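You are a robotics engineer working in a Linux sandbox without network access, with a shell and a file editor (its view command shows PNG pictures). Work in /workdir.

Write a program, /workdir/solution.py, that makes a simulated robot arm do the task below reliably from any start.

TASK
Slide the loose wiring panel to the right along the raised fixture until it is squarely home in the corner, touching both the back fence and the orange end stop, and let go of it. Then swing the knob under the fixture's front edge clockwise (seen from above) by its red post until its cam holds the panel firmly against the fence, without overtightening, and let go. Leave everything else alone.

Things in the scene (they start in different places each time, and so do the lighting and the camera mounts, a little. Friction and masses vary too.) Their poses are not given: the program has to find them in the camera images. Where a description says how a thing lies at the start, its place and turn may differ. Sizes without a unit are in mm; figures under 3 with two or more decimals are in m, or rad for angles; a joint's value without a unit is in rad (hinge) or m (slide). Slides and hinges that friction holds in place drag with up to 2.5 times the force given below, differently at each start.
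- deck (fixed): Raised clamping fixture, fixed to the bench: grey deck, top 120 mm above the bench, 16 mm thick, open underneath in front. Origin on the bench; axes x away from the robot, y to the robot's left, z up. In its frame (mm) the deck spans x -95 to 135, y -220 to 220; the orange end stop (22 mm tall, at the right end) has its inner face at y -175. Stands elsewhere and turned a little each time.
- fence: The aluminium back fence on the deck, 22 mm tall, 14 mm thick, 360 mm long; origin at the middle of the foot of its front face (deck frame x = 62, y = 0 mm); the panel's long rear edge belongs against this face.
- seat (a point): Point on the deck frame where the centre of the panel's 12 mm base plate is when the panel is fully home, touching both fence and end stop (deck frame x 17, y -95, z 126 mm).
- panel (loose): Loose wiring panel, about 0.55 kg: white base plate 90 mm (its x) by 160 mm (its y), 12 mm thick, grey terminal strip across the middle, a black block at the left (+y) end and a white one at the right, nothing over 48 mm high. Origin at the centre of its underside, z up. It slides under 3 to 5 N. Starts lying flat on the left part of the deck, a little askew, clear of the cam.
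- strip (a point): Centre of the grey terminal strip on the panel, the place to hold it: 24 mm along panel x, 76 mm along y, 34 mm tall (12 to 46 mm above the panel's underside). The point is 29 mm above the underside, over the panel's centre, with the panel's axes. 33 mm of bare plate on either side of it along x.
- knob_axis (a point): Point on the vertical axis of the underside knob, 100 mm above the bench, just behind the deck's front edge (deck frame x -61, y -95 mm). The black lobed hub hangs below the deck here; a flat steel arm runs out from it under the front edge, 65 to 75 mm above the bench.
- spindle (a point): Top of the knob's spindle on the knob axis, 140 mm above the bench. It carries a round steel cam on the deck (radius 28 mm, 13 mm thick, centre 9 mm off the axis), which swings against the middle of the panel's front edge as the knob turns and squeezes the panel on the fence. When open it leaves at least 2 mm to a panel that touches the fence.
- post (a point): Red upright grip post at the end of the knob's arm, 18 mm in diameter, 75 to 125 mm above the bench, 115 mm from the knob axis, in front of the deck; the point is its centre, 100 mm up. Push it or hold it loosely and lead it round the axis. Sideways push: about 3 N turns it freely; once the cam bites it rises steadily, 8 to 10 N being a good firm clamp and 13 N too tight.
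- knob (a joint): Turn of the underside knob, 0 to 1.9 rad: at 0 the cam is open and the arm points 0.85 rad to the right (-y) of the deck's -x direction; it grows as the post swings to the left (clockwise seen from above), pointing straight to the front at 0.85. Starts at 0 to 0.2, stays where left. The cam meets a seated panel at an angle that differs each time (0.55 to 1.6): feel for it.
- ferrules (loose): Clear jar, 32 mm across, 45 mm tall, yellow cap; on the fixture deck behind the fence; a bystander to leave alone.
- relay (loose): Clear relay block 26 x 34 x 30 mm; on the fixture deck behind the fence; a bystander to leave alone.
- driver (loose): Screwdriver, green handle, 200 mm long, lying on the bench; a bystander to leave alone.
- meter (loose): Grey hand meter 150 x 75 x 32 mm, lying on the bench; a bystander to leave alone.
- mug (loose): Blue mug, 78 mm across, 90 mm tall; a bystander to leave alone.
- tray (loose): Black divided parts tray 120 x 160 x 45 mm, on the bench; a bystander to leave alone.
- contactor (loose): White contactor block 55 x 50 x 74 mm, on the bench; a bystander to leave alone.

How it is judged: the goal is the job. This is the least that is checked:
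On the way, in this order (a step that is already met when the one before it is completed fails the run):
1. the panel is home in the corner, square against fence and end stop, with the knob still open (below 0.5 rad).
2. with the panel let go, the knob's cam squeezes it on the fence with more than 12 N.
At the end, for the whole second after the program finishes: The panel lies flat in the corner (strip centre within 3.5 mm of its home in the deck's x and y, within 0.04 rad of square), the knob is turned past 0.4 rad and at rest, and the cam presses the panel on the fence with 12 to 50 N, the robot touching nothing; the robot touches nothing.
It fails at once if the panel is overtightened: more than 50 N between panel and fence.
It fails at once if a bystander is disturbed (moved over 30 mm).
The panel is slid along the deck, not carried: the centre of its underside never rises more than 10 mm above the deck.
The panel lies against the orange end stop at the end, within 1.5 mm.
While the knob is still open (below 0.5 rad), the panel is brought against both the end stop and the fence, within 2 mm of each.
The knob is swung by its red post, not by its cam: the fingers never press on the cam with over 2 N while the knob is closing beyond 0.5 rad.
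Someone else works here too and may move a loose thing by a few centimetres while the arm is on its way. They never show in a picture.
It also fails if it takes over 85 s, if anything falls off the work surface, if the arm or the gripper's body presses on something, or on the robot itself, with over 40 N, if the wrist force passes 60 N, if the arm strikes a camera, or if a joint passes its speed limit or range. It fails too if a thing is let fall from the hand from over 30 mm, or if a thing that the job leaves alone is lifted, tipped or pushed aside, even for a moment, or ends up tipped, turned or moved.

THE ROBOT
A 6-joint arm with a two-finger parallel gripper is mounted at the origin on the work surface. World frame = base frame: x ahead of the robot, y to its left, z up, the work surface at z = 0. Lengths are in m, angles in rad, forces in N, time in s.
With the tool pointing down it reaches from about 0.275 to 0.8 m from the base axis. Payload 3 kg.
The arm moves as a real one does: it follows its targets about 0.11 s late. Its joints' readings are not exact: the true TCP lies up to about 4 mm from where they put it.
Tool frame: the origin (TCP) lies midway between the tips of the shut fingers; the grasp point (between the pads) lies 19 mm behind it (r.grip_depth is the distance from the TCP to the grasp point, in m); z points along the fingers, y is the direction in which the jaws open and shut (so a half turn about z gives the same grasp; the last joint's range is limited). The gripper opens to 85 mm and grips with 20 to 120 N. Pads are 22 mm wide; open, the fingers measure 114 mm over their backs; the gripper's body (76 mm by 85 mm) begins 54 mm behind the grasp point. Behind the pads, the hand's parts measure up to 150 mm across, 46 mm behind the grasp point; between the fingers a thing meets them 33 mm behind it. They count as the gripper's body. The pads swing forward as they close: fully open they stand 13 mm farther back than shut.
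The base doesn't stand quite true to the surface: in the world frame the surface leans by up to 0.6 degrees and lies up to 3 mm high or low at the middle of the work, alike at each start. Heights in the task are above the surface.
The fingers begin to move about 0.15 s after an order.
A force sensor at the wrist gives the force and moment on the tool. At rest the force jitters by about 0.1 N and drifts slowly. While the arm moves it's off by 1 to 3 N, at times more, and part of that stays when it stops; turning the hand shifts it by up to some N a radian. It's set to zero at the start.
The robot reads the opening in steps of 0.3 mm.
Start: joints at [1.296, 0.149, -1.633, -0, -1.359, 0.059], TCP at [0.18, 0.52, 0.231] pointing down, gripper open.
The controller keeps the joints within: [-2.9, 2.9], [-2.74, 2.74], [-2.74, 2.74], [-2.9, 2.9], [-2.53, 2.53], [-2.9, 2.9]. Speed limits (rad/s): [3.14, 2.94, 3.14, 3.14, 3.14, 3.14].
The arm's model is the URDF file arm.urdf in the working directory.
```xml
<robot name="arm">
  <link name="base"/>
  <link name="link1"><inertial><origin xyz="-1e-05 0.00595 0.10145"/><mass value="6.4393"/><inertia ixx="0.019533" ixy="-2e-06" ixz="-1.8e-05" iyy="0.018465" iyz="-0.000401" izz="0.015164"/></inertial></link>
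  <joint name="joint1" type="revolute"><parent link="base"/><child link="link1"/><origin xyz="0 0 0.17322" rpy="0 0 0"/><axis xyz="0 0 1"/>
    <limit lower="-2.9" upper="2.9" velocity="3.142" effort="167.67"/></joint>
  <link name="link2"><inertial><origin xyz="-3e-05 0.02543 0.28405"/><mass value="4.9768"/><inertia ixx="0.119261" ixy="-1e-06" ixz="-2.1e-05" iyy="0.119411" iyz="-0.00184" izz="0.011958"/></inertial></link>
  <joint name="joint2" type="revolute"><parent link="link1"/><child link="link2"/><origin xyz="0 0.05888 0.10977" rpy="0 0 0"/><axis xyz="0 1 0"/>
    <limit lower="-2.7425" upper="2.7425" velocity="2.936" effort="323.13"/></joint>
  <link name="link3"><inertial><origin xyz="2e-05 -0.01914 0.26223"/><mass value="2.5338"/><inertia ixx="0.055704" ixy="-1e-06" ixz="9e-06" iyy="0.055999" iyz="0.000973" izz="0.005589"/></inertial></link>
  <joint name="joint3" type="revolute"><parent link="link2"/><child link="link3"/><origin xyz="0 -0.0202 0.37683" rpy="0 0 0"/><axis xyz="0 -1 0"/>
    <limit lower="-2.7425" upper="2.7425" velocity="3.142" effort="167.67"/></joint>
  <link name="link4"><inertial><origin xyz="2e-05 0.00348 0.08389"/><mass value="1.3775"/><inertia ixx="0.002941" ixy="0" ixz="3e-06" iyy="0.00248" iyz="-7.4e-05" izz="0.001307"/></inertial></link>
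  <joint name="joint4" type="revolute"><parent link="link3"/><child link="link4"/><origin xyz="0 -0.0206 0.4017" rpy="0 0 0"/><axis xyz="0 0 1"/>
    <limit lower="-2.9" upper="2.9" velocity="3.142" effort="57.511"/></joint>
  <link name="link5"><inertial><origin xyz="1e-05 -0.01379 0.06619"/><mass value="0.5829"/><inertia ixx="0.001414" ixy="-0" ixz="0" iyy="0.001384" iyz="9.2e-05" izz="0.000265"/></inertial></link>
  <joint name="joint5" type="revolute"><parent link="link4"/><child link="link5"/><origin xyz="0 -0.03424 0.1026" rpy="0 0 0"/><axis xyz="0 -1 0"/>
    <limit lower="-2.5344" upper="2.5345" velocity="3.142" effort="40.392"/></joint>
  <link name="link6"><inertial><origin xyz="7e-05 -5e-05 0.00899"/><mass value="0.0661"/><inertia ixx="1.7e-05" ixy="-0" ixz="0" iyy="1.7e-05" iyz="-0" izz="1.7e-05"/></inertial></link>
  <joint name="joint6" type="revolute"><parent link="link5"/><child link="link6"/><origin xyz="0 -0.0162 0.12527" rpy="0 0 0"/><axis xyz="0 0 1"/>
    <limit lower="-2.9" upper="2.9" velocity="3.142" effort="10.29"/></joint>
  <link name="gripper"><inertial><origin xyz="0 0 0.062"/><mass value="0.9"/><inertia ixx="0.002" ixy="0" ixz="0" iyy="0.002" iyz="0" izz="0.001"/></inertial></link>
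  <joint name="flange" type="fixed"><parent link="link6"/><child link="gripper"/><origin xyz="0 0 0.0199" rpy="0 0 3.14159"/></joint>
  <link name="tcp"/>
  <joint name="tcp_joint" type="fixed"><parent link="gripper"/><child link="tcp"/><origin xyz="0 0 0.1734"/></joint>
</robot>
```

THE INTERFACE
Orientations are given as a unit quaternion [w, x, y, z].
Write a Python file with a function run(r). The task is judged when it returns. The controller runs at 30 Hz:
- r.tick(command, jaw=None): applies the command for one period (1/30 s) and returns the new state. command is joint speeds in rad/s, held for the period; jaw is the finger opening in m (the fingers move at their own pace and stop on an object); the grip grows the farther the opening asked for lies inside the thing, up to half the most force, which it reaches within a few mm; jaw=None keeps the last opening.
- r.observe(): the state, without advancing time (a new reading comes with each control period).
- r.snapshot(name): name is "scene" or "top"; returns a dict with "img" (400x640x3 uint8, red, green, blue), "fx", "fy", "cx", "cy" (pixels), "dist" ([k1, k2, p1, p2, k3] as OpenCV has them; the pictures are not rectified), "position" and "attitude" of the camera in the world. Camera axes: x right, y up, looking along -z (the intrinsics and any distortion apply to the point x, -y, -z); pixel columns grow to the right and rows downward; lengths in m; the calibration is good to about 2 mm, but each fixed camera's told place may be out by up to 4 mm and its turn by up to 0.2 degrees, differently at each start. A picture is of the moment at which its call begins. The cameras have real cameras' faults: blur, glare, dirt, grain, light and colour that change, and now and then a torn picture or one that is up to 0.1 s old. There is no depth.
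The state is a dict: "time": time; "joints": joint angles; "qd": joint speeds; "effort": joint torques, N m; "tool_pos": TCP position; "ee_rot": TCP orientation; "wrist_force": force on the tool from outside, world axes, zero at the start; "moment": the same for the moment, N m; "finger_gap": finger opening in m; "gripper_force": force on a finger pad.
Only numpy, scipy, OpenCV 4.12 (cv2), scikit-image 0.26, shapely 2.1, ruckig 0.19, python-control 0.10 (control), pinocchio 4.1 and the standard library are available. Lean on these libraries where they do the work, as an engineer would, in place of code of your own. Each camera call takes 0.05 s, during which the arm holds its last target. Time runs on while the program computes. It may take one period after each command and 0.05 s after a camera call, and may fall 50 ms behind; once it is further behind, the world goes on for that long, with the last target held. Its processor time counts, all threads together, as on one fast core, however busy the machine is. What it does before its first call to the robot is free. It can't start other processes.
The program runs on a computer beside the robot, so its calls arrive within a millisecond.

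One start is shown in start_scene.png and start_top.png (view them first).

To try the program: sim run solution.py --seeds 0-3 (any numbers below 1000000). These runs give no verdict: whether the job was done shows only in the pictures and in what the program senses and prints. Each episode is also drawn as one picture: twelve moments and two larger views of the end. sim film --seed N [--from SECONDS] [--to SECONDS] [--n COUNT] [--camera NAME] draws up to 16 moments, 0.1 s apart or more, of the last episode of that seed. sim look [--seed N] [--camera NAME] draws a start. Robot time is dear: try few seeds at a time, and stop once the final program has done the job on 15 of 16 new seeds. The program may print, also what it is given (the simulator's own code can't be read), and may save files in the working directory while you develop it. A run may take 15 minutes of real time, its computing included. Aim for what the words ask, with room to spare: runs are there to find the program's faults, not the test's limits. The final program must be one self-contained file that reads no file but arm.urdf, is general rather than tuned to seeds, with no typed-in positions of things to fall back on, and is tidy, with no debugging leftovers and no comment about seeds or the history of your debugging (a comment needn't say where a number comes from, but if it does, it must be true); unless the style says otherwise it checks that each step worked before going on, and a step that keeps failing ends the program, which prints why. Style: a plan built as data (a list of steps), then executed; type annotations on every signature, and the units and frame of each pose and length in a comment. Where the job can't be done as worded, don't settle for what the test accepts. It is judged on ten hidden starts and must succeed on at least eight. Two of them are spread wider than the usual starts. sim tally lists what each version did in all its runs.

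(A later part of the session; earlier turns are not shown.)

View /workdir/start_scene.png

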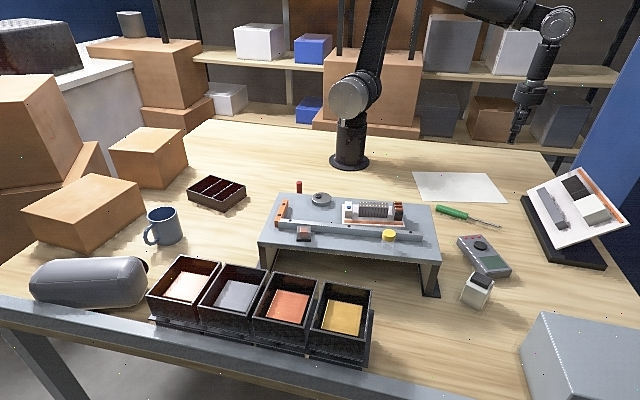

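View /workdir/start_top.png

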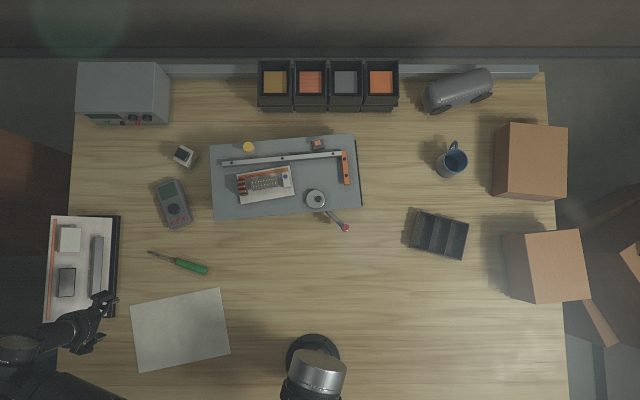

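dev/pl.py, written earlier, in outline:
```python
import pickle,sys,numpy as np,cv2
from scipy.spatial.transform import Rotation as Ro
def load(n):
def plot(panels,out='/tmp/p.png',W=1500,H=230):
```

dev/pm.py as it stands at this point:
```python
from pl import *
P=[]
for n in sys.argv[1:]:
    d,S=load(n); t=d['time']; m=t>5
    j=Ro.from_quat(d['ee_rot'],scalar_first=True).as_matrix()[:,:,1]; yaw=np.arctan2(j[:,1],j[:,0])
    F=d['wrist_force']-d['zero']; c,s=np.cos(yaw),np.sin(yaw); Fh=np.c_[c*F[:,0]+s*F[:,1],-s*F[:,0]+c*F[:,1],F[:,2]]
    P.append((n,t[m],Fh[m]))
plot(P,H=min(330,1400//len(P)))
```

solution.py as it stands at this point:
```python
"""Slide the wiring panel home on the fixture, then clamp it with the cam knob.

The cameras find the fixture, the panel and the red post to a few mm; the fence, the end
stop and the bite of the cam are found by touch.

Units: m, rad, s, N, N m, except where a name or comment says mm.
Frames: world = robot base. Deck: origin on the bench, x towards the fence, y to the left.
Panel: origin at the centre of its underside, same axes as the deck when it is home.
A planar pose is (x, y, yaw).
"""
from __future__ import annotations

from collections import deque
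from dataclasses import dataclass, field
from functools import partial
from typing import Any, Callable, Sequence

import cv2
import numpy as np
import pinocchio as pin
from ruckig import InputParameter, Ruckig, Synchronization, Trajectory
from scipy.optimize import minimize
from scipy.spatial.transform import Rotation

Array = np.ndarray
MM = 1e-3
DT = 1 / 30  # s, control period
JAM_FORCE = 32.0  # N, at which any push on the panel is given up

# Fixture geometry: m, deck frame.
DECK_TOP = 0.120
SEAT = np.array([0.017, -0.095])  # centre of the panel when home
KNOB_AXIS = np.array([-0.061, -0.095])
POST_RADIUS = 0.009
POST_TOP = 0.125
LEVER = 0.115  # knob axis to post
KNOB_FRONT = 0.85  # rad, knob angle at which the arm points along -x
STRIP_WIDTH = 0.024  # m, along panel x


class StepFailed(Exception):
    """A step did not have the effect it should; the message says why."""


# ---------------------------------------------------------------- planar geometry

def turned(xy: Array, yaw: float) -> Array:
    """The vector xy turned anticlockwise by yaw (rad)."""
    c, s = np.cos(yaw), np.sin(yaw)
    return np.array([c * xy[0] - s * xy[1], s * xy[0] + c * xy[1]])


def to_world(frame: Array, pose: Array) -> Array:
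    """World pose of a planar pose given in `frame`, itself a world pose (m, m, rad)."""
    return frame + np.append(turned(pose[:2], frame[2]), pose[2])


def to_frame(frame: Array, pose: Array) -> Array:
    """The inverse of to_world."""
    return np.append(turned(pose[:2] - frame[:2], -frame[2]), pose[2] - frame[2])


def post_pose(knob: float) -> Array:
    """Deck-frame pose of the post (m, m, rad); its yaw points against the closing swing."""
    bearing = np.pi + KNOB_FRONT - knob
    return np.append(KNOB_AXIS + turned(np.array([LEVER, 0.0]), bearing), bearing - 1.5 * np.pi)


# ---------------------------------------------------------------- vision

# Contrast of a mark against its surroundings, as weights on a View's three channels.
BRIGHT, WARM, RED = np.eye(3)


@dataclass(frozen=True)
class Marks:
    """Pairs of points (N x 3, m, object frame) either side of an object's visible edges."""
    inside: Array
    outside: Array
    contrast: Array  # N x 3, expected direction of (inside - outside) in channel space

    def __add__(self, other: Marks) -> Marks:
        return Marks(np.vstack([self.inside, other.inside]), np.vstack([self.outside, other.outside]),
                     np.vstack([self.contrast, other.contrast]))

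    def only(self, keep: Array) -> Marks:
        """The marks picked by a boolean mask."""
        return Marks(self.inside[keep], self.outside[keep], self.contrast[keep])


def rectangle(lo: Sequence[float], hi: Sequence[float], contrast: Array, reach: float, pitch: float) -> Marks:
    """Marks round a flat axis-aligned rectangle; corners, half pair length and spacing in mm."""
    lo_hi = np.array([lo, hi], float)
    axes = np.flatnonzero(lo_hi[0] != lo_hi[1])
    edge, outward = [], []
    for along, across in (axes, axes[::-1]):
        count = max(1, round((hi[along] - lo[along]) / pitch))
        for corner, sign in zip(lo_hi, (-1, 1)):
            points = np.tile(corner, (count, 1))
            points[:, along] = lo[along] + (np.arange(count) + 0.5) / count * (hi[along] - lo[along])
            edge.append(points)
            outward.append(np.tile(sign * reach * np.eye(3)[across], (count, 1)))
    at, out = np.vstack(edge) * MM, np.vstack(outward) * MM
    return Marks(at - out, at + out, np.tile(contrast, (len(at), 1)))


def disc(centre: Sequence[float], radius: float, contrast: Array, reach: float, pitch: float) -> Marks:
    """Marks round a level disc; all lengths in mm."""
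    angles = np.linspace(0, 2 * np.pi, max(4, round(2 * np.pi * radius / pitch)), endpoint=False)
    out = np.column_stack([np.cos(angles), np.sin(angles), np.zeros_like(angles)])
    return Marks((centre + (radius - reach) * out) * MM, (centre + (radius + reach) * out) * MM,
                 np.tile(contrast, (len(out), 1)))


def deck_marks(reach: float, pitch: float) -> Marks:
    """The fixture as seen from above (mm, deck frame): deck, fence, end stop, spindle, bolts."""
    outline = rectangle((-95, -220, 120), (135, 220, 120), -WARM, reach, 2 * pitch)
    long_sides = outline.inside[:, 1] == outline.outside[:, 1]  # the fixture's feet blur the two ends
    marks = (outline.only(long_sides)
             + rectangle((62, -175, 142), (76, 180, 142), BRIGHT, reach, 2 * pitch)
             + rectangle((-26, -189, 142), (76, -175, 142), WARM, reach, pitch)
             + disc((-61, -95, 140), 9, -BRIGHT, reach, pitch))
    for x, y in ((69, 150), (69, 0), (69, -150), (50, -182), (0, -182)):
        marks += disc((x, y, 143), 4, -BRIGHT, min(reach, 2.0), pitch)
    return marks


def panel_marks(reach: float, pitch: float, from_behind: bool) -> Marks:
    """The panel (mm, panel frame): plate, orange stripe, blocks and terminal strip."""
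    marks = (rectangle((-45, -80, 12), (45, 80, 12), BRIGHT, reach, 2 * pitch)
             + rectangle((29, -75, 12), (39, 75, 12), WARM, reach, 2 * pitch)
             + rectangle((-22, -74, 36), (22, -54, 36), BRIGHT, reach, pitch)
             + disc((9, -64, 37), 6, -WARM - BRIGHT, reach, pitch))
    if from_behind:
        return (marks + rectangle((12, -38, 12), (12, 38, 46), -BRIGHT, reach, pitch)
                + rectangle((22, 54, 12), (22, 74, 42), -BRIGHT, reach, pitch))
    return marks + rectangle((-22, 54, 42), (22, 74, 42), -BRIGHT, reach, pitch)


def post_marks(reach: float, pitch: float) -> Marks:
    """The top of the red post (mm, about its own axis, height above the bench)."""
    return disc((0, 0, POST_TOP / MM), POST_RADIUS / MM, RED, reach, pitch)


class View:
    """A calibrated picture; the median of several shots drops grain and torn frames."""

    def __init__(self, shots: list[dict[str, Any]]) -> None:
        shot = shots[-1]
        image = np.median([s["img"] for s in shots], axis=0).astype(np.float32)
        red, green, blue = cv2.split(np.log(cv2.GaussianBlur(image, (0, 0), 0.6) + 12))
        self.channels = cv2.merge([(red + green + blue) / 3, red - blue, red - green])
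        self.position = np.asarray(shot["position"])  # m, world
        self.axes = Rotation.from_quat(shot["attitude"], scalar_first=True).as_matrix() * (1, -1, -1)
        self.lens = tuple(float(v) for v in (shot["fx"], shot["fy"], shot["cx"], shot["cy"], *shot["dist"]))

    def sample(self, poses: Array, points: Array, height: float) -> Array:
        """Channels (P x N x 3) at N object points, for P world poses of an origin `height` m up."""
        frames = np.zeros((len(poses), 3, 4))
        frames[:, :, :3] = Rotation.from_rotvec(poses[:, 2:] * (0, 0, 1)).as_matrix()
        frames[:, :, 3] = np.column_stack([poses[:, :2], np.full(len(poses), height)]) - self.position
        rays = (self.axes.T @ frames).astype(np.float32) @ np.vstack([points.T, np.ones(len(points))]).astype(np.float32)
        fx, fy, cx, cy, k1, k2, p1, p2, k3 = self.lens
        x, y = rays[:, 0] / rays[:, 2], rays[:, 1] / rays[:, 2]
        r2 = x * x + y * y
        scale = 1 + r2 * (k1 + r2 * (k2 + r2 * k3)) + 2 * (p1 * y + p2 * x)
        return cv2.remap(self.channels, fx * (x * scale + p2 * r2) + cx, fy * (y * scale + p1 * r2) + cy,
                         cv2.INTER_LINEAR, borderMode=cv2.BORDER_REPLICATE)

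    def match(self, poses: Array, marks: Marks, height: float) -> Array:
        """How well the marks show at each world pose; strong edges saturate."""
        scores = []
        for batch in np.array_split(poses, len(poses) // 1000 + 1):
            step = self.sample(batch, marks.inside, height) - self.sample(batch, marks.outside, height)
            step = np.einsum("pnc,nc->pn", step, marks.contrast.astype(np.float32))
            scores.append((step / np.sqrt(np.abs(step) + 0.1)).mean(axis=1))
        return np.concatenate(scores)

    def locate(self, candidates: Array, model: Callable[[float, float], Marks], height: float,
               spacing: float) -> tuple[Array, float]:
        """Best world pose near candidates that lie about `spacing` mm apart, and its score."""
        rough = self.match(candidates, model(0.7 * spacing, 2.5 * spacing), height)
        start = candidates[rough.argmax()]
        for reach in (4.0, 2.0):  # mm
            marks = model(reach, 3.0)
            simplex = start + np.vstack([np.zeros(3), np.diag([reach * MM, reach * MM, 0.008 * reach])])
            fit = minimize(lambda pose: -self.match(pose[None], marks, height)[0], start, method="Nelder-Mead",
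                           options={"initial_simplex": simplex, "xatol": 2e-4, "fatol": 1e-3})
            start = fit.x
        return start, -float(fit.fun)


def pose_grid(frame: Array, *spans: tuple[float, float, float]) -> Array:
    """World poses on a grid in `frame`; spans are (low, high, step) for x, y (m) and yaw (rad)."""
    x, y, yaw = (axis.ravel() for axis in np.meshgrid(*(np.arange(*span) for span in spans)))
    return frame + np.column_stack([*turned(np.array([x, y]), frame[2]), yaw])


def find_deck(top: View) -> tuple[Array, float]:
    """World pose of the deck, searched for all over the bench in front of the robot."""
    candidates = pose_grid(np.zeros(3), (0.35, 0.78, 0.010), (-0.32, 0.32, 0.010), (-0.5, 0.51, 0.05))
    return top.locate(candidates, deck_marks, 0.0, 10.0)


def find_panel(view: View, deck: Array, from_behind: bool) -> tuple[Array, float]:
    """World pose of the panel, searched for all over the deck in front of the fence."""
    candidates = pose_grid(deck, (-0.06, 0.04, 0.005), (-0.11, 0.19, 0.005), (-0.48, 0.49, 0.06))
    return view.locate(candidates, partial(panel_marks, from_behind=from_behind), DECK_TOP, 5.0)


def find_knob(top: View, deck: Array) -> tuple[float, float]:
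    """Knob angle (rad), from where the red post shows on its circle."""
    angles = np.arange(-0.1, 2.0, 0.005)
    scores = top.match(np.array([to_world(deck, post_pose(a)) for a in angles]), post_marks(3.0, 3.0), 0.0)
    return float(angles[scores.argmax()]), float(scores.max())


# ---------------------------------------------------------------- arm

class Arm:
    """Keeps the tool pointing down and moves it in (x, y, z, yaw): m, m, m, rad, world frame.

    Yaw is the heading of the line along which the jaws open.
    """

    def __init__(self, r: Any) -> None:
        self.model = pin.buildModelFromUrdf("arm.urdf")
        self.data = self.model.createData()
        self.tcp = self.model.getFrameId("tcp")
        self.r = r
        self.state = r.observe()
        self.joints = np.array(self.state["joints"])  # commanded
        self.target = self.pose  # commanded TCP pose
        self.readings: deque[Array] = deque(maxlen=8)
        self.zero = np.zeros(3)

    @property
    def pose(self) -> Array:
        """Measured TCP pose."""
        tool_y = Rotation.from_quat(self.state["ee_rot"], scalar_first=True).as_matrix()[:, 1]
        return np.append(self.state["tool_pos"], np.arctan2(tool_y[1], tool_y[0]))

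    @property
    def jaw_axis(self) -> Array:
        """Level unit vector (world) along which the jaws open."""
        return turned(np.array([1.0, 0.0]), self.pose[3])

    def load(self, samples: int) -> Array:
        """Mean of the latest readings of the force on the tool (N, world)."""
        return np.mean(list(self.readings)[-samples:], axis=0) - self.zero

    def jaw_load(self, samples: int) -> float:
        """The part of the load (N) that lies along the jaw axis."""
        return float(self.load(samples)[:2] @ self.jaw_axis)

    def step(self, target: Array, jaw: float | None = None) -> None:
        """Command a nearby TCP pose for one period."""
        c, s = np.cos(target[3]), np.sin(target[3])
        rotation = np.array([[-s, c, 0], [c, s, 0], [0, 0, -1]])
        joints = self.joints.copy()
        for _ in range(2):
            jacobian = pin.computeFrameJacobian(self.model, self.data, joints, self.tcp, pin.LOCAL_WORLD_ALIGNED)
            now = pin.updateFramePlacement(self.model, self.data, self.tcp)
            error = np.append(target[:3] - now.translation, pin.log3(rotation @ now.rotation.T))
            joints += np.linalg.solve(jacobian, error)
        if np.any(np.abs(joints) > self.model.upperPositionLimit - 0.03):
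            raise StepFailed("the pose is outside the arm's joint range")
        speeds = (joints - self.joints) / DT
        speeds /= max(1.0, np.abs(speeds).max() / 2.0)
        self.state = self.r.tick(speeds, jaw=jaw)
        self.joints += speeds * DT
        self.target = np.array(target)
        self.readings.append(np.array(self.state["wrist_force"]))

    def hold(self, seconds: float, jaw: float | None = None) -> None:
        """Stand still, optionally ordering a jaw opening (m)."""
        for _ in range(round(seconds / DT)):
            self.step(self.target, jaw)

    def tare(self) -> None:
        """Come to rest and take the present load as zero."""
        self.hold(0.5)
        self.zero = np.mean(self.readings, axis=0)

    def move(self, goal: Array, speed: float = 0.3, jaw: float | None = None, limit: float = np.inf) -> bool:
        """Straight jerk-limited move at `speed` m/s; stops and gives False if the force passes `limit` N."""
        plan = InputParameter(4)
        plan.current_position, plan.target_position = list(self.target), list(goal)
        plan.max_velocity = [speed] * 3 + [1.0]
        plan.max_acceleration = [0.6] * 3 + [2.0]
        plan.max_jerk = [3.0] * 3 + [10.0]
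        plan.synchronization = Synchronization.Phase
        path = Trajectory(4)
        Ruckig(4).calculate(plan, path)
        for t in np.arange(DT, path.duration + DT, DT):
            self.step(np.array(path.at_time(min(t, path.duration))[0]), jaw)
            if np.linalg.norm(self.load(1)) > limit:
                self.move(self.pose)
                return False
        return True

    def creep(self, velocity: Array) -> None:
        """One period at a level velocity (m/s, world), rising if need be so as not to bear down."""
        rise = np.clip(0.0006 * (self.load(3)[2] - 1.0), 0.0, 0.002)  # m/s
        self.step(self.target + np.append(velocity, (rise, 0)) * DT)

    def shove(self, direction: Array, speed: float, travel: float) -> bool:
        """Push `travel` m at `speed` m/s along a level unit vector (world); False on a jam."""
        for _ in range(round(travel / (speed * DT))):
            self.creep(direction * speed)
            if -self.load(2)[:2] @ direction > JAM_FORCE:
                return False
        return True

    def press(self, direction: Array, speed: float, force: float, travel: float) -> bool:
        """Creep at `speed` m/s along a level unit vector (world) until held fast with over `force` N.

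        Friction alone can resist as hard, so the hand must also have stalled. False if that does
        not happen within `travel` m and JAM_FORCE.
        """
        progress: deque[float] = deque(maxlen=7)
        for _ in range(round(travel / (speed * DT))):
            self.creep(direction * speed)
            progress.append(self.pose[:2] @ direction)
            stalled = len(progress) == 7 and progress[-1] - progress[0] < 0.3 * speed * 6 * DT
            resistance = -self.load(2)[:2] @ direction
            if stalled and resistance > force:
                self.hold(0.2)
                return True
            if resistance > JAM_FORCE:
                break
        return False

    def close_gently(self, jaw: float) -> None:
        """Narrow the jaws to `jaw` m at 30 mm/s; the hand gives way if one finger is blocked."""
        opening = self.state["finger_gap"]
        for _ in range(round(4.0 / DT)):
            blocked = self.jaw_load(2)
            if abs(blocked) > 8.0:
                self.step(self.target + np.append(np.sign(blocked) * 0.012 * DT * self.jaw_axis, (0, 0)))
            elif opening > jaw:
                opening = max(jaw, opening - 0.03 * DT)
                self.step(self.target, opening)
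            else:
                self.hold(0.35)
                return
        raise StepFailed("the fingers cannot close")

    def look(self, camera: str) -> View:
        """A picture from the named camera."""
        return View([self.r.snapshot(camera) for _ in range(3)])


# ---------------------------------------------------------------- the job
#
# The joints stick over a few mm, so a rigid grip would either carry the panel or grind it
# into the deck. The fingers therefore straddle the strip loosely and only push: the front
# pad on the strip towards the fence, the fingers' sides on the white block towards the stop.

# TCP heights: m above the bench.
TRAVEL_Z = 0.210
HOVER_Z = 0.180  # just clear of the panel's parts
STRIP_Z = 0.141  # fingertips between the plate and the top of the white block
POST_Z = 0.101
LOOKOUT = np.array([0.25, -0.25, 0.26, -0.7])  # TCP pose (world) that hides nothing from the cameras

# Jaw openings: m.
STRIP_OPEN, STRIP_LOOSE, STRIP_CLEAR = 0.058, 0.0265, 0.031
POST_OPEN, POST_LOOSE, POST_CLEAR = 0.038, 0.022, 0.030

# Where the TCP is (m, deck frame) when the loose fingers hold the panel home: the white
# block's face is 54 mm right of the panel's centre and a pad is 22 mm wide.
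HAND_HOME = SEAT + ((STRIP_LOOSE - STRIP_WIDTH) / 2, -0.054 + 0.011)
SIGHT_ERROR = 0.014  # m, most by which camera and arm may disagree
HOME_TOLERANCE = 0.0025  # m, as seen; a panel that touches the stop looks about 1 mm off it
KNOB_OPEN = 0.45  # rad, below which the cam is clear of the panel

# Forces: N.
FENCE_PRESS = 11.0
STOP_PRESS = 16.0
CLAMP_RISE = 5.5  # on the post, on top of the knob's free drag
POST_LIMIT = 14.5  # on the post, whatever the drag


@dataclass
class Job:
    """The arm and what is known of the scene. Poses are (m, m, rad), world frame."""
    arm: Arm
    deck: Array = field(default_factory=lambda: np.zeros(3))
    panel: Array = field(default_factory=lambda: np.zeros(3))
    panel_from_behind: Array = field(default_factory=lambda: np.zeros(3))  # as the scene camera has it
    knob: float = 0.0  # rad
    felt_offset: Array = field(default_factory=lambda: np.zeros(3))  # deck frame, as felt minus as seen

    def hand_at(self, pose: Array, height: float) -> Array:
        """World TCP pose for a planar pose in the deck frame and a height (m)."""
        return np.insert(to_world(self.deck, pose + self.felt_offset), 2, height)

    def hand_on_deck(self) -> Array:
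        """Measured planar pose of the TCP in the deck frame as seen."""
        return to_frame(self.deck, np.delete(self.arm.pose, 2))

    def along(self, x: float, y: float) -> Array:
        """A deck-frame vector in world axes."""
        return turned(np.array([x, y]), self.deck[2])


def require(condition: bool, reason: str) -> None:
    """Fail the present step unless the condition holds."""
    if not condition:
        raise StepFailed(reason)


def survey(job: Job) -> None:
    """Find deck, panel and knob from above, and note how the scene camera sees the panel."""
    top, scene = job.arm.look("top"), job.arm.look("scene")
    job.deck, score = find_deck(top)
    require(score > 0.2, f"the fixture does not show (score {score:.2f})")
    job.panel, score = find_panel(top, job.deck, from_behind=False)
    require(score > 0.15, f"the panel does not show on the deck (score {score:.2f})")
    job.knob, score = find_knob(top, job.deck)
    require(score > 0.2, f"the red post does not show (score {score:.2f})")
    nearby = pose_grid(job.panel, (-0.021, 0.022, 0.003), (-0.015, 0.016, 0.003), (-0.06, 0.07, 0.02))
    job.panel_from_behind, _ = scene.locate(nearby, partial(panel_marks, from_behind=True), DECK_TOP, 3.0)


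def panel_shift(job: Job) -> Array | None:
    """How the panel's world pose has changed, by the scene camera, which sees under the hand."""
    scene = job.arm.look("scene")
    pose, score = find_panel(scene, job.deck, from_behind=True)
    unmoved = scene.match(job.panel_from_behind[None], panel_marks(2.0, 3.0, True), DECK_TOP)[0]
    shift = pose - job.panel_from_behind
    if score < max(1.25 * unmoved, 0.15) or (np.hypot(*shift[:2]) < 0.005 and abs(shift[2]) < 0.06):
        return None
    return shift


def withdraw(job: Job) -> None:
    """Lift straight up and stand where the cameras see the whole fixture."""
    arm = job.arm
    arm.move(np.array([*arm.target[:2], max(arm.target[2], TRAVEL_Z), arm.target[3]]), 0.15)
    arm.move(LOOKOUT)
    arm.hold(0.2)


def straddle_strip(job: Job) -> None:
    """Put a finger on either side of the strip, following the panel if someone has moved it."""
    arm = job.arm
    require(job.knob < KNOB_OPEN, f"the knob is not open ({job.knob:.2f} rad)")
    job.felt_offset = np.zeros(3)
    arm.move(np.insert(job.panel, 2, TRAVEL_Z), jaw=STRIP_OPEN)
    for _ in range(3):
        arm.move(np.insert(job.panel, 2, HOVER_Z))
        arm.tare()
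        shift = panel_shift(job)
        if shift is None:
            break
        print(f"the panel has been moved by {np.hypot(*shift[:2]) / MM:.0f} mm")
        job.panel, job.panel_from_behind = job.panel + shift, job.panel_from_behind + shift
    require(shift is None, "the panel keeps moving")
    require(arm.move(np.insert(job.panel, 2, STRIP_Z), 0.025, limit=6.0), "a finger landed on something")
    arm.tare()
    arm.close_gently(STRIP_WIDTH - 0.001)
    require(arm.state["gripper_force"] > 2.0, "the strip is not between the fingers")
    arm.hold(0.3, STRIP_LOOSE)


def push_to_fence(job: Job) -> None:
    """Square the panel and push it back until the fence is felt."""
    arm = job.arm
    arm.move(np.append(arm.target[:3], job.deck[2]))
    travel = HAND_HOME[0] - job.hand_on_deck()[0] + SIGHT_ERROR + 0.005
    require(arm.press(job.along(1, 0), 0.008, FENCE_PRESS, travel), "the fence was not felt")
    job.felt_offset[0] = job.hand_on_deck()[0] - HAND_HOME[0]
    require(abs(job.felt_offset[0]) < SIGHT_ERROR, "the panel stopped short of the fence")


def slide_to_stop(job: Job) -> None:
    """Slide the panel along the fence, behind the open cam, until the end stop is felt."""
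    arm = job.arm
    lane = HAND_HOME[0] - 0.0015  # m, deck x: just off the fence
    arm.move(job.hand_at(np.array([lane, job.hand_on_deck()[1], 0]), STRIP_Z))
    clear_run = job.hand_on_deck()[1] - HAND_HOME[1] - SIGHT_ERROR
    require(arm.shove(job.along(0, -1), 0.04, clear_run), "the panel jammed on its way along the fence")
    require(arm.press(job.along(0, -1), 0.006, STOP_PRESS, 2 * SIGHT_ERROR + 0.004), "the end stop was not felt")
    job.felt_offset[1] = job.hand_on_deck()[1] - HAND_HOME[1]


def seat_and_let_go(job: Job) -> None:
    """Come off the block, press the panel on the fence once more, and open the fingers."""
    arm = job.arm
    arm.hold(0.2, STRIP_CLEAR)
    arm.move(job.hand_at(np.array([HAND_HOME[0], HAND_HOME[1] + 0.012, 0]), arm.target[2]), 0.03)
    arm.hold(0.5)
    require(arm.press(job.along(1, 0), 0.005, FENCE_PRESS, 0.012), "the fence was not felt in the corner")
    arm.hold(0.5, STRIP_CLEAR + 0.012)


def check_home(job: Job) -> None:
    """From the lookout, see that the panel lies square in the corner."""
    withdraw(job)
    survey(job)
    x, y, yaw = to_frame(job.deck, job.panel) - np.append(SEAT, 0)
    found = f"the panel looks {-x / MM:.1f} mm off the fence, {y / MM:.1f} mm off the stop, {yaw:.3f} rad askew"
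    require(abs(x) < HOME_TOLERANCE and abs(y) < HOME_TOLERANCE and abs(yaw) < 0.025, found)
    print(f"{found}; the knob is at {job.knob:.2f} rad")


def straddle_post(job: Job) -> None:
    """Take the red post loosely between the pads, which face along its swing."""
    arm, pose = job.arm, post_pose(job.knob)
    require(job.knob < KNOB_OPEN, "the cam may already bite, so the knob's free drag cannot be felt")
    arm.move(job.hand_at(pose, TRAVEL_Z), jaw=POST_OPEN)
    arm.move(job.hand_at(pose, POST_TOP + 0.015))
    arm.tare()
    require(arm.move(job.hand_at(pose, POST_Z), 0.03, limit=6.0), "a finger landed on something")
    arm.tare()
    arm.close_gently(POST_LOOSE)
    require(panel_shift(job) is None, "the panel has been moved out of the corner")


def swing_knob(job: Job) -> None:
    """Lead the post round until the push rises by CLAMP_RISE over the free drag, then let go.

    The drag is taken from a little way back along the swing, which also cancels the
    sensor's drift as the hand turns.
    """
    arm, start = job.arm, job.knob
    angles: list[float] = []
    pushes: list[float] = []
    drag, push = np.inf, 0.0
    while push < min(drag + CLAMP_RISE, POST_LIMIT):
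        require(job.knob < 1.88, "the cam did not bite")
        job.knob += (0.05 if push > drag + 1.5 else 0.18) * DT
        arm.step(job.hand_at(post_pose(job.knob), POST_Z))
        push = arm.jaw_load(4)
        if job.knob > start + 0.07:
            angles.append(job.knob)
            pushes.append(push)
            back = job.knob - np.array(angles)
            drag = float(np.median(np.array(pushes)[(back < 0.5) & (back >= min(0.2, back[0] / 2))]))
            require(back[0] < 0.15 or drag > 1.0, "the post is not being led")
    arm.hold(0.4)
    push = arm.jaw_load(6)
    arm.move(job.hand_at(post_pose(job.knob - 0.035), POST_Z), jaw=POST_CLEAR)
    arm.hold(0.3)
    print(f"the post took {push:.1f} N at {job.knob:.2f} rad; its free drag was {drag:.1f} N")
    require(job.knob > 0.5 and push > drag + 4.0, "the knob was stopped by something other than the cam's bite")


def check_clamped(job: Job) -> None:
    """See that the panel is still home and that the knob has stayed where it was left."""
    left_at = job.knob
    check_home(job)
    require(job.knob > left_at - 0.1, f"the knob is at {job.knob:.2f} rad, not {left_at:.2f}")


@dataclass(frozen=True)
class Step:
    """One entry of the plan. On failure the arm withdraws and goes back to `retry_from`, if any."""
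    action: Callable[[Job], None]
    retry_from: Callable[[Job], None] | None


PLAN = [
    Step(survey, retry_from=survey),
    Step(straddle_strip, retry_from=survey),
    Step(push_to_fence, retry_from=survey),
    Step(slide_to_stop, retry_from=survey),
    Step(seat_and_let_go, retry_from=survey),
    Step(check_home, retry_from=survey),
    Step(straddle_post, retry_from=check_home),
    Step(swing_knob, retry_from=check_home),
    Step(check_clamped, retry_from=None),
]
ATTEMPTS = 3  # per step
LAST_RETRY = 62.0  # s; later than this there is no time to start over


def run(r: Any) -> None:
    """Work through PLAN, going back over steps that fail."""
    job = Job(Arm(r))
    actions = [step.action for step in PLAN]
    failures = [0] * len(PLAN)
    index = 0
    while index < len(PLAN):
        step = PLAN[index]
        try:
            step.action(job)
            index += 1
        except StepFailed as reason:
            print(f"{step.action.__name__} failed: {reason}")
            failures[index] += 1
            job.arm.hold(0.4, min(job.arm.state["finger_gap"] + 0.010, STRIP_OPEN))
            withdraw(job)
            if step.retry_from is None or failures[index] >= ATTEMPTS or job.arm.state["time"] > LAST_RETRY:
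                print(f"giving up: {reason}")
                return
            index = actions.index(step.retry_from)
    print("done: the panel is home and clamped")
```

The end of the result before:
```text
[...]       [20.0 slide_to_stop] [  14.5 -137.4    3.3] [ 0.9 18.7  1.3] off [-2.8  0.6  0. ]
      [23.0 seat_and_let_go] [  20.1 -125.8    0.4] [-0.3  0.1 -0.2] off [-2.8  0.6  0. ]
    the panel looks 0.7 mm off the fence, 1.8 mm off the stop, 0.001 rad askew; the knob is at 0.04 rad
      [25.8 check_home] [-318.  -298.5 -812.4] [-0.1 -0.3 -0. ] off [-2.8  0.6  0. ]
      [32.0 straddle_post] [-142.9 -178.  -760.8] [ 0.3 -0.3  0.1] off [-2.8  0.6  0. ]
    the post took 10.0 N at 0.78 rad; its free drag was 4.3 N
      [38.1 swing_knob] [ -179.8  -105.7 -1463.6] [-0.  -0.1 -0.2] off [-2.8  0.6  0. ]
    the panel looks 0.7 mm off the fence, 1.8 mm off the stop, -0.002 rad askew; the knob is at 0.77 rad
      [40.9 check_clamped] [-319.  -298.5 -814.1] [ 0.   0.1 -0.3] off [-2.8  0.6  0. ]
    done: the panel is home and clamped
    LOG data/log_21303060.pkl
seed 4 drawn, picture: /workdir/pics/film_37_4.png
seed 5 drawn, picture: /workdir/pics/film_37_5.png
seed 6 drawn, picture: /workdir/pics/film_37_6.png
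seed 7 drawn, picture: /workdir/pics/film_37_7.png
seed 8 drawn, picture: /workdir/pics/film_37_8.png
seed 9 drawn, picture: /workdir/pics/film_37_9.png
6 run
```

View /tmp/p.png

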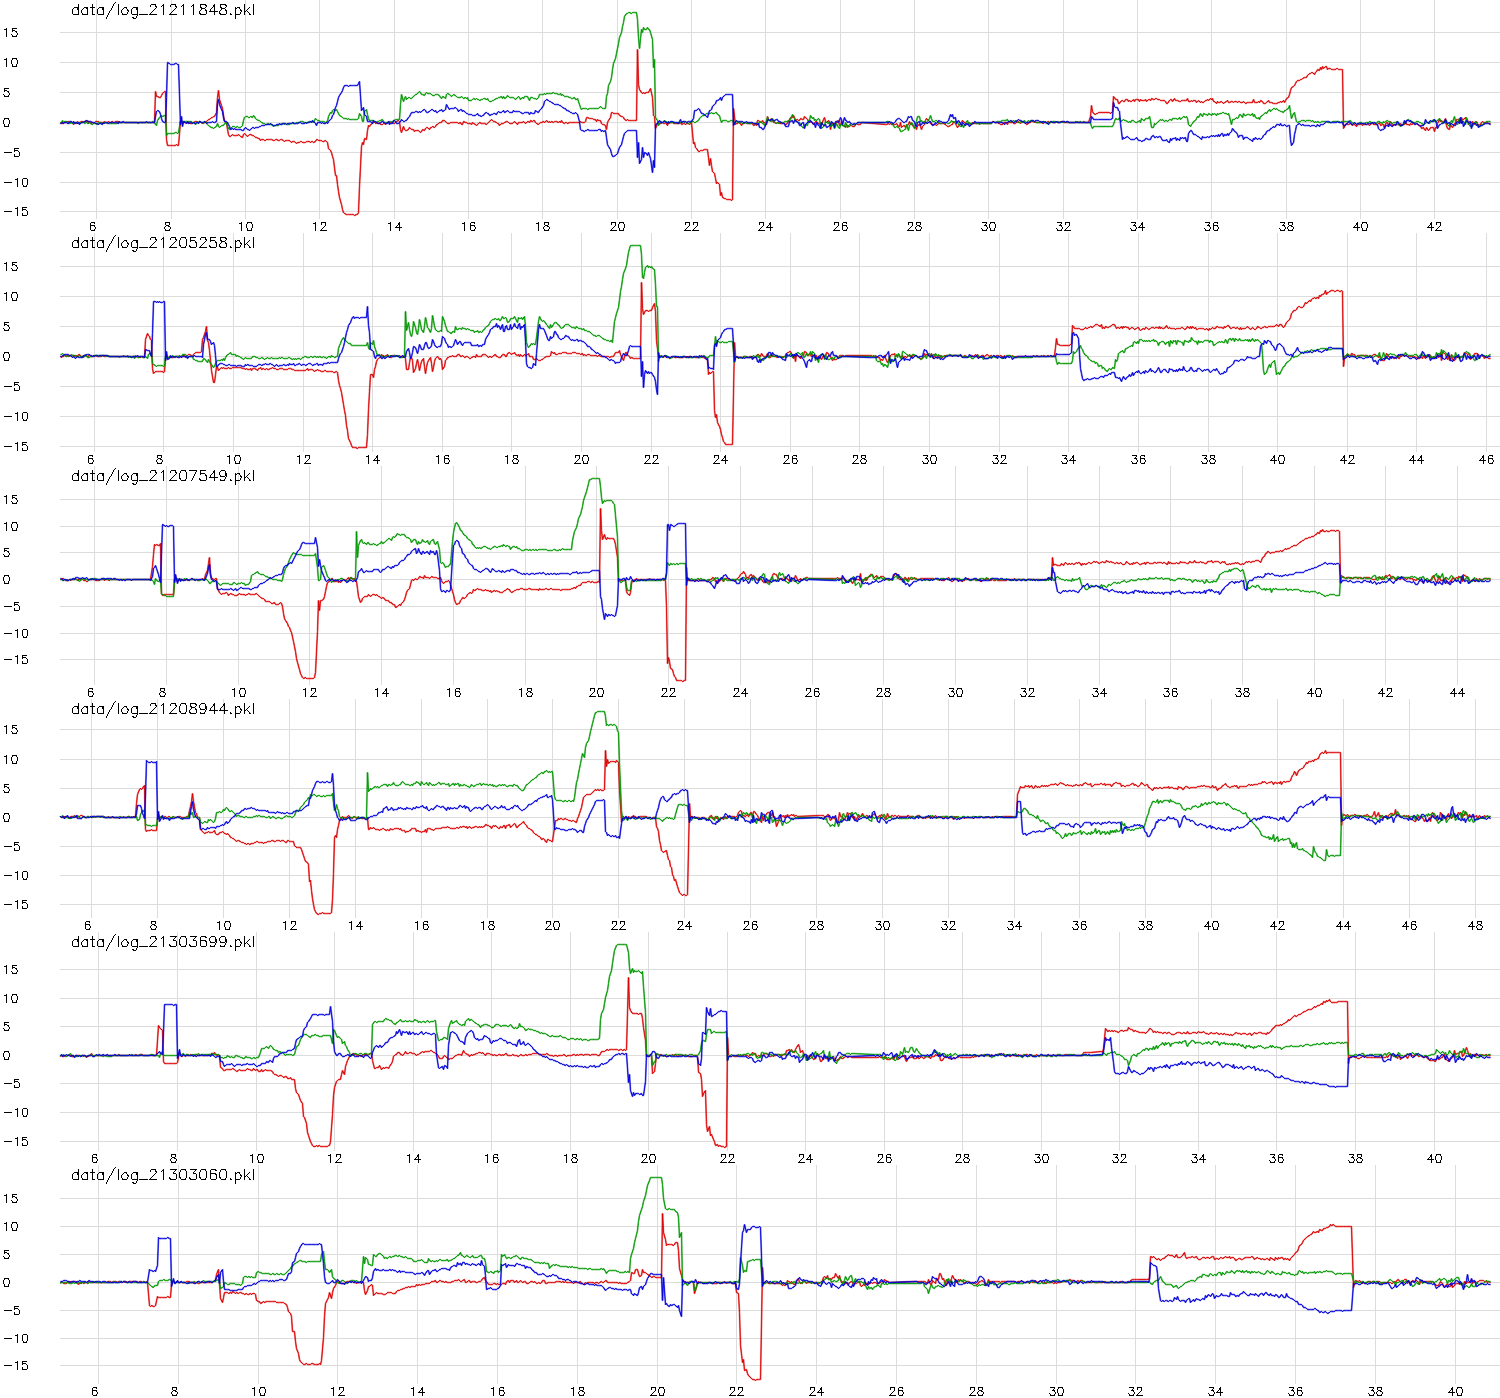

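```bash
cd /workdir; cat > dev/rad.py <<'E'
from pl import *
for n in sys.argv[1:]:
    d,S=load(n); j=Ro.from_quat(d['ee_rot'],scalar_first=True).as_matrix()[:,:,1]
    F=d['wrist_force']-d['zero']; f=(F*j).sum(1); low=d['tool_pos'][:,2]<.106; m=np.flatnonzero(low&(f>2.5)); i0=np.flatnonzero(low)[15]
    fr=F[:,1]*j[:,0]-F[:,0]*j[:,1]; M=d['moment'][:,2]-d['moment'][i0:i0+8,2].mean()
    off=(-(M+0.011*fr)/f)[m]*1e3
    print(n,[round(float(np.median(c)),1) for c in np.array_split(off,6)])
E
python dev/rad.py $(grep LOG /tmp/o.txt | awk '{print $2}'); python dev/bias.py $(grep LOG /tmp/o.txt | awk '{print $2}'); sim film --seed 7 --from 33 --to 46 --n 6 --camera scene
```

View /workdir/pics/film_37_7.png

```text
data/log_21211848.pkl [-0.5, -2.4, -5.7, -4.7, -8.4, 2.4]
data/log_21205258.pkl [4.4, -8.6, -10.2, -9.4, 7.4, 0.6]
data/log_21207549.pkl [0.7, 0.6, -4.3, -8.5, 4.9, 4.5]
data/log_21208944.pkl [4.5, 10.2, -7.5, -6.6, 13.0, 15.7]
data/log_21303699.pkl [0.2, -9.8, -11.8, -9.4, -5.6, -5.0]
data/log_21303060.pkl [0.5, -6.2, -10.5, -10.7, -6.6, -4.4]
['outline', 'fence', 'stop', 'spin', 'b150', 'b0', 'b-150', 'b-182'] ['plate', 'stripe', 'white', 'dot', 'black']
[-1.6 -1.9 -0.1  0.4 -0.1  0.2  0.9  0.3] [1.7 0.9 0.5 0.9 0.8] [-0.1  0.9 -2. ]
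[-0.5 -1.7  0.   0.2 -0.5  0.   0.4  0.2] [2.2 0.4 1.6 0.9 0.3] [-0.5  1.4  3.6]
[-0.1 -1.3 -0.1  0.5  0.9  1.1  0.7  0.3] [1.1 0.5 0.6 0.3 1.6] [-0.4  1.1 -0.5]
[-3.5 -1.  -0.5  0.8  0.2 -0.2  0.9 -0.3] [ 3.3  0.9  1.   0.9 -0.5] [-0.5  0.9 -3.3]
[-0.5 -1.4 -0.1  0.5 -0.1  0.5  0.4 -0.4] [ 0.9  0.3 -0.3 -0.2  0.8] [-0.8  0.4 -2.8]
[-1.5 -1.   0.   0.  -0.7 -0.3  0.4  0.5] [2.9 0.9 1.8 1.3 0. ] [-0.7  1.8 -1.8]
picture: /workdir/pics/part_0_7.png
```

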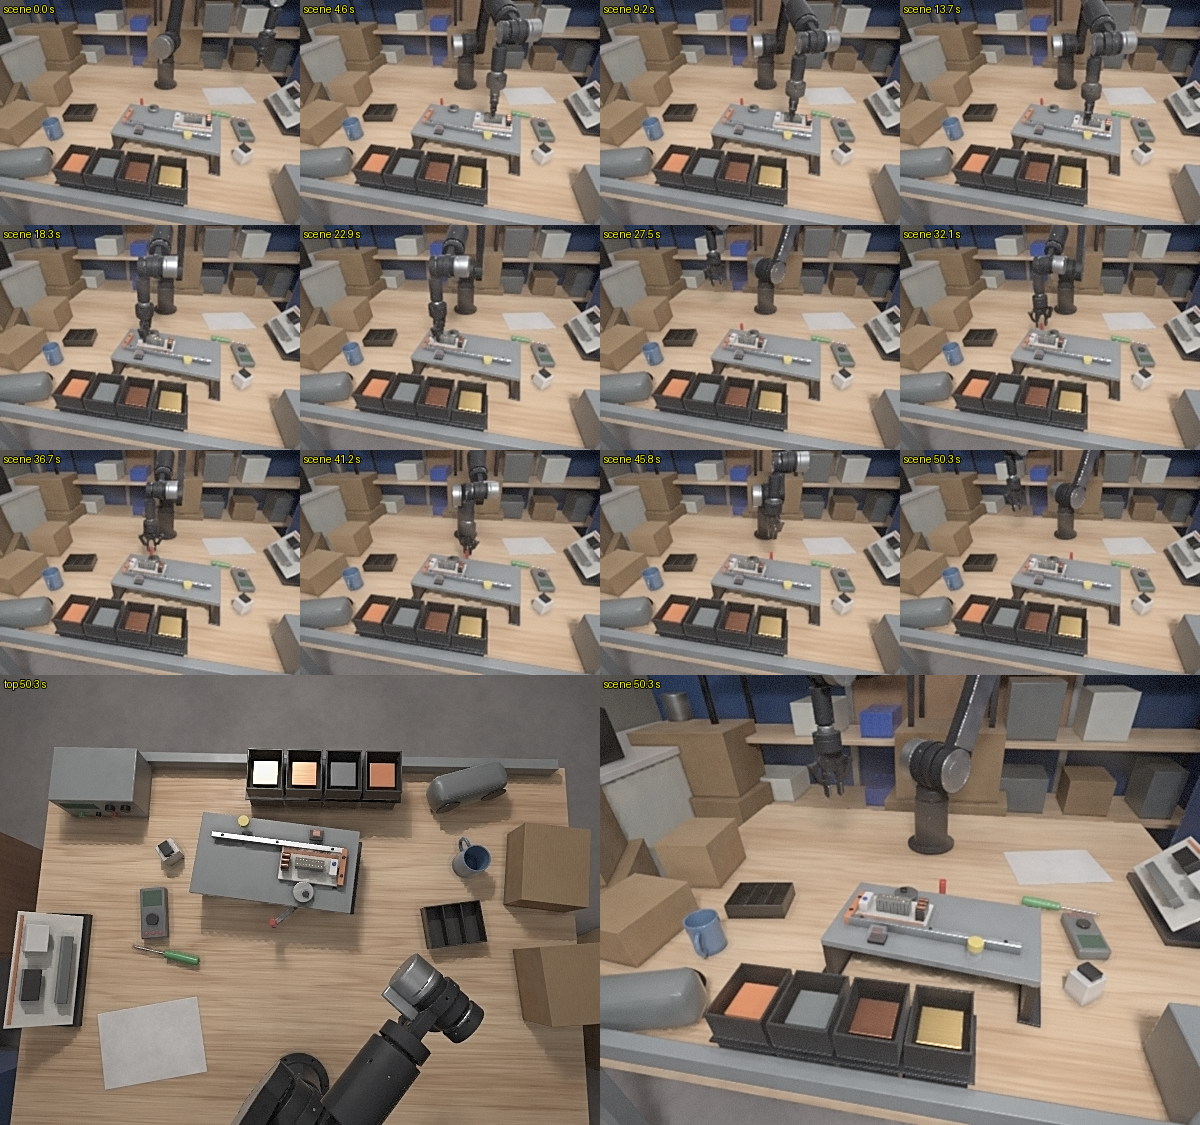

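```bash
cd /workdir; sed -i 's/M+0.011/M-0.011/' dev/rad.py; python dev/rad.py $(grep LOG /tmp/o.txt | awk '{print $2}')
python - <<'E'
s=open('solution.py').read()
a=s.index('def slide_to_stop(');b=s.index('def check_home(')
s=s[:a]+'''def slide_to_stop(job: Job) -> None:
    """Slide the panel along the fence, behind the open cam, until the end stop is felt."""
    arm = job.arm
    arm.move(job.hand_at(np.array([HAND_HOME[0] - FENCE_GAP, job.hand_on_deck()[1], 0]), STRIP_Z))
    clear_run = job.hand_on_deck()[1] - HAND_HOME[1] - SIGHT_ERROR
    require(arm.shove(job.along(0, -1), 0.04, clear_run), "the panel jammed on its way along the fence")
    require(arm.press(job.along(0, -1), 0.006, STOP_PRESS, 2 * SIGHT_ERROR + 0.004), "the end stop was not felt")
    job.felt_offset[1] = job.hand_on_deck()[1] - HAND_HOME[1]


def seat_and_let_go(job: Job) -> None:
    """Press the panel on the fence, then on the stop, one at a time so that friction holds neither off."""
    arm = job.arm

    def stand_off(distance: float) -> None:
        """Centre the fingers on the strip, `distance` m short of the white block."""
        arm.move(job.hand_at(np.array([SEAT[0], HAND_HOME[1] + distance, 0]), arm.target[2]), 0.03)

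    stand_off(0.010)
    arm.hold(0.4, STRIP_CLEAR)
    require(arm.press(job.along(1, 0), 0.006, FENCE_PRESS, 0.014), "the fence was not felt in the corner")
    stand_off(0.003)
    require(arm.press(job.along(0, -1), 0.006, STOP_PRESS, 0.014), "the end stop was not felt in the corner")
    stand_off(0.010)
    arm.hold(0.4, STRIP_CLEAR + 0.010)


'''+s[b:]
s=s.replace('''HOME_TOLERANCE = 0.0025''','''FENCE_GAP = 0.0015  # m, by which the front pad eases off the fence for the slide
HOME_TOLERANCE = 0.003''')
s=s.replace('0.003  # m, as seen; a panel that touches the stop looks about 1 mm off it','0.003  # m, as seen; a panel that touches the stop can look nearly 2 mm off it')
s=s.replace('job.knob < 1.88','job.knob < 1.9')
open('solution.py','w').write(s)
E
cat > dev/inj.py <<'E'

# fault injection: believe a stale panel pose, as if the panel had been moved
_n=[0]
def _stale(job):
    d=np.r_[job.along(-.015,.03),.15]; job.panel=job.panel+d; job.panel_from_behind=job.panel_from_behind+d
def _late(job):
    if not _n[0]: job.panel=job.panel+np.r_[job.along(-.028,0),0]
    _n[0]+=1
PLAN.insert(1,Step(INJ,None))
E
(cat solution.py; sed 's/INJ/_stale/' dev/inj.py; cat dev/trace.py dev/log.py) > dev/x.py; sim run dev/x.py --seeds 18 | tee /tmp/o.txt
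(cat solution.py; sed 's/INJ/_late/' dev/inj.py; cat dev/trace.py dev/log.py) > dev/x.py; sim run dev/x.py --seeds 9 | tee -a /tmp/o.txt;python dev/pm.py $(grep LOG /tmp/o.txt | awk '{print $2}')
```

View /tmp/p.png

```text
data/log_21211848.pkl [1.0, 0.6, 1.8, 1.9, 2.6, 2.8]
data/log_21205258.pkl [0.3, 1.6, 1.4, 2.7, 4.4, 3.1]
data/log_21207549.pkl [-1.7, -2.2, -3.3, -3.3, -3.0, -2.1]
data/log_21208944.pkl [0.7, 0.3, 0.9, 2.5, 3.0, 1.7]
data/log_21303699.pkl [0.2, 0.1, 0.6, 0.9, -0.1, -0.1]
data/log_21303060.pkl [-0.9, -1.6, -0.8, -1.7, -1.4, -0.8]
seed 18: ran (51.3 s, 1.72 s of it while the program computed)
  peaks (forces smoothed over 0.04 s; joint_speed as a share of its limit): {'wrist_N': 19.38, 'joint_speed': 0.47}
  printed:
      deck [ 0.572 -0.    -0.166] panel [ 3. 83. 17.] knob 0.18
      deck [ 0.572 -0.    -0.166] panel [-12. 113. 167.] knob 0.18
    the panel has been moved by 33 mm
      [10.1 straddle_strip] [ 3.1 84.1 21.1] [-0.   0.  -0.2] off [0. 0. 0.]
      [13.3 push_to_fence] [20.8 83.7  1.3] [-14.5   1.1   6. ] off [2.6 0.  0. ]
      [21.9 slide_to_stop] [  17.  -138.2    0.3] [ 1.2 17.6 -0.2] off [ 2.6 -0.2  0. ]
      [26.7 seat_and_let_go] [  19.8 -128.5   -0. ] [-0.1 -0.3 -0.2] off [ 2.6 -0.2  0. ]
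    the panel looks 0.7 mm off the fence, 0.3 mm off the stop, 0.000 rad askew; the knob is at 0.18 rad
      [29.6 check_home] [-275.2 -299.4 -533.8] [ 0.2  0.2 -0.3] off [ 2.6 -0.2  0. ]
      [35.7 straddle_post] [-148.3 -166.7 -900.5] [ 1.  -1.4  0.2] off [ 2.6 -0.2  0. ]
    the post took 11.4 N at 1.57 rad; its free drag was 5.6 N
      [45.4 swing_knob] [ -147.8   -20.9 -2248. ] [ 0.2  0.  -0.2] off [ 2.6 -0.2  0. ]
    the panel looks 0.5 mm off the fence, 0.5 mm off the stop, 0.001 rad askew; the knob is at 1.50 rad
      [49.3 check_clamped] [-275.6 -299.4 -533.8] [ 0.  -0.  -0.2] off [ 2.6 -0.2  0. ]
    done: the panel is home and clamped
    LOG data/log_21506670.pkl
seed 18 drawn, picture: /workdir/pics/film_38_18.png
1 run
seed 9: ran (53.98 s, 1.52 s of it while the program computed)
  peaks (forces smoothed over 0.04 s; joint_speed as a share of its limit): {'wrist_N': 29.77, 'joint_speed': 0.59}
  printed:
      deck [0.533 0.083 0.112] panel [ -1. 105. 103.] knob 0.03
      deck [0.533 0.083 0.112] panel [-29. 105. 103.] knob 0.03
      [5.1 straddle_strip] [-28.5 105.  103.2] [-10.5  -2.7  27.9] off [0. 0. 0.]
    straddle_strip failed: a finger landed on something
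      [8.7 survey] [-319.  -298.7 -813.4] [-0.2 -0.  -0.1] off [0. 0. 0.]
      [8.7 _late] [-319.  -298.7 -813.4] [-0.2 -0.  -0.1] off [0. 0. 0.]
      [17.1 straddle_strip] [ -0.8 105.1 102.1] [-0.1 -0.3 -0.3] off [0. 0. 0.]
      [20.3 push_to_fence] [ 15.6 105.2   0.3] [-14.6   3.9   6.7] off [-2.7  0.   0. ]
      [29.2 slide_to_stop] [  14.5 -137.1    1.8] [ 0.1 17.7  1.8] off [-2.7  0.9  0. ]
      [33.9 seat_and_let_go] [  14.9 -127.8    0.4] [-0.  -0.2  0. ] off [-2.7  0.9  0. ]
    the panel looks 0.8 mm off the fence, 1.5 mm off the stop, 0.002 rad askew; the knob is at 0.04 rad
      [36.8 check_home] [-318.  -298.7 -812.2] [ 0.1 -0.1 -0.3] off [-2.7  0.9  0. ]
      [43.0 straddle_post] [-142.6 -177.8 -760.8] [ 0.3 -0.9  0.2] off [-2.7  0.9  0. ]
    the post took 10.8 N at 0.78 rad; its free drag was 4.4 N
      [49.2 swing_knob] [ -179.7  -105.6 -1462.5] [-0.  -0.1 -0.1] off [-2.7  0.9  0. ]
    the panel looks 0.6 mm off the fence, 1.6 mm off the stop, -0.002 rad askew; the knob is at 0.77 rad
      [52.0 check_clamped] [-319.  -298.5 -813.9] [ 0.   0.1 -0.2] off [-2.7  0.9  0. ]
    done: the panel is home and clamped
    LOG data/log_21624361.pkl
seed 9 drawn, picture: /workdir/pics/film_39_9.png
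1 run
```

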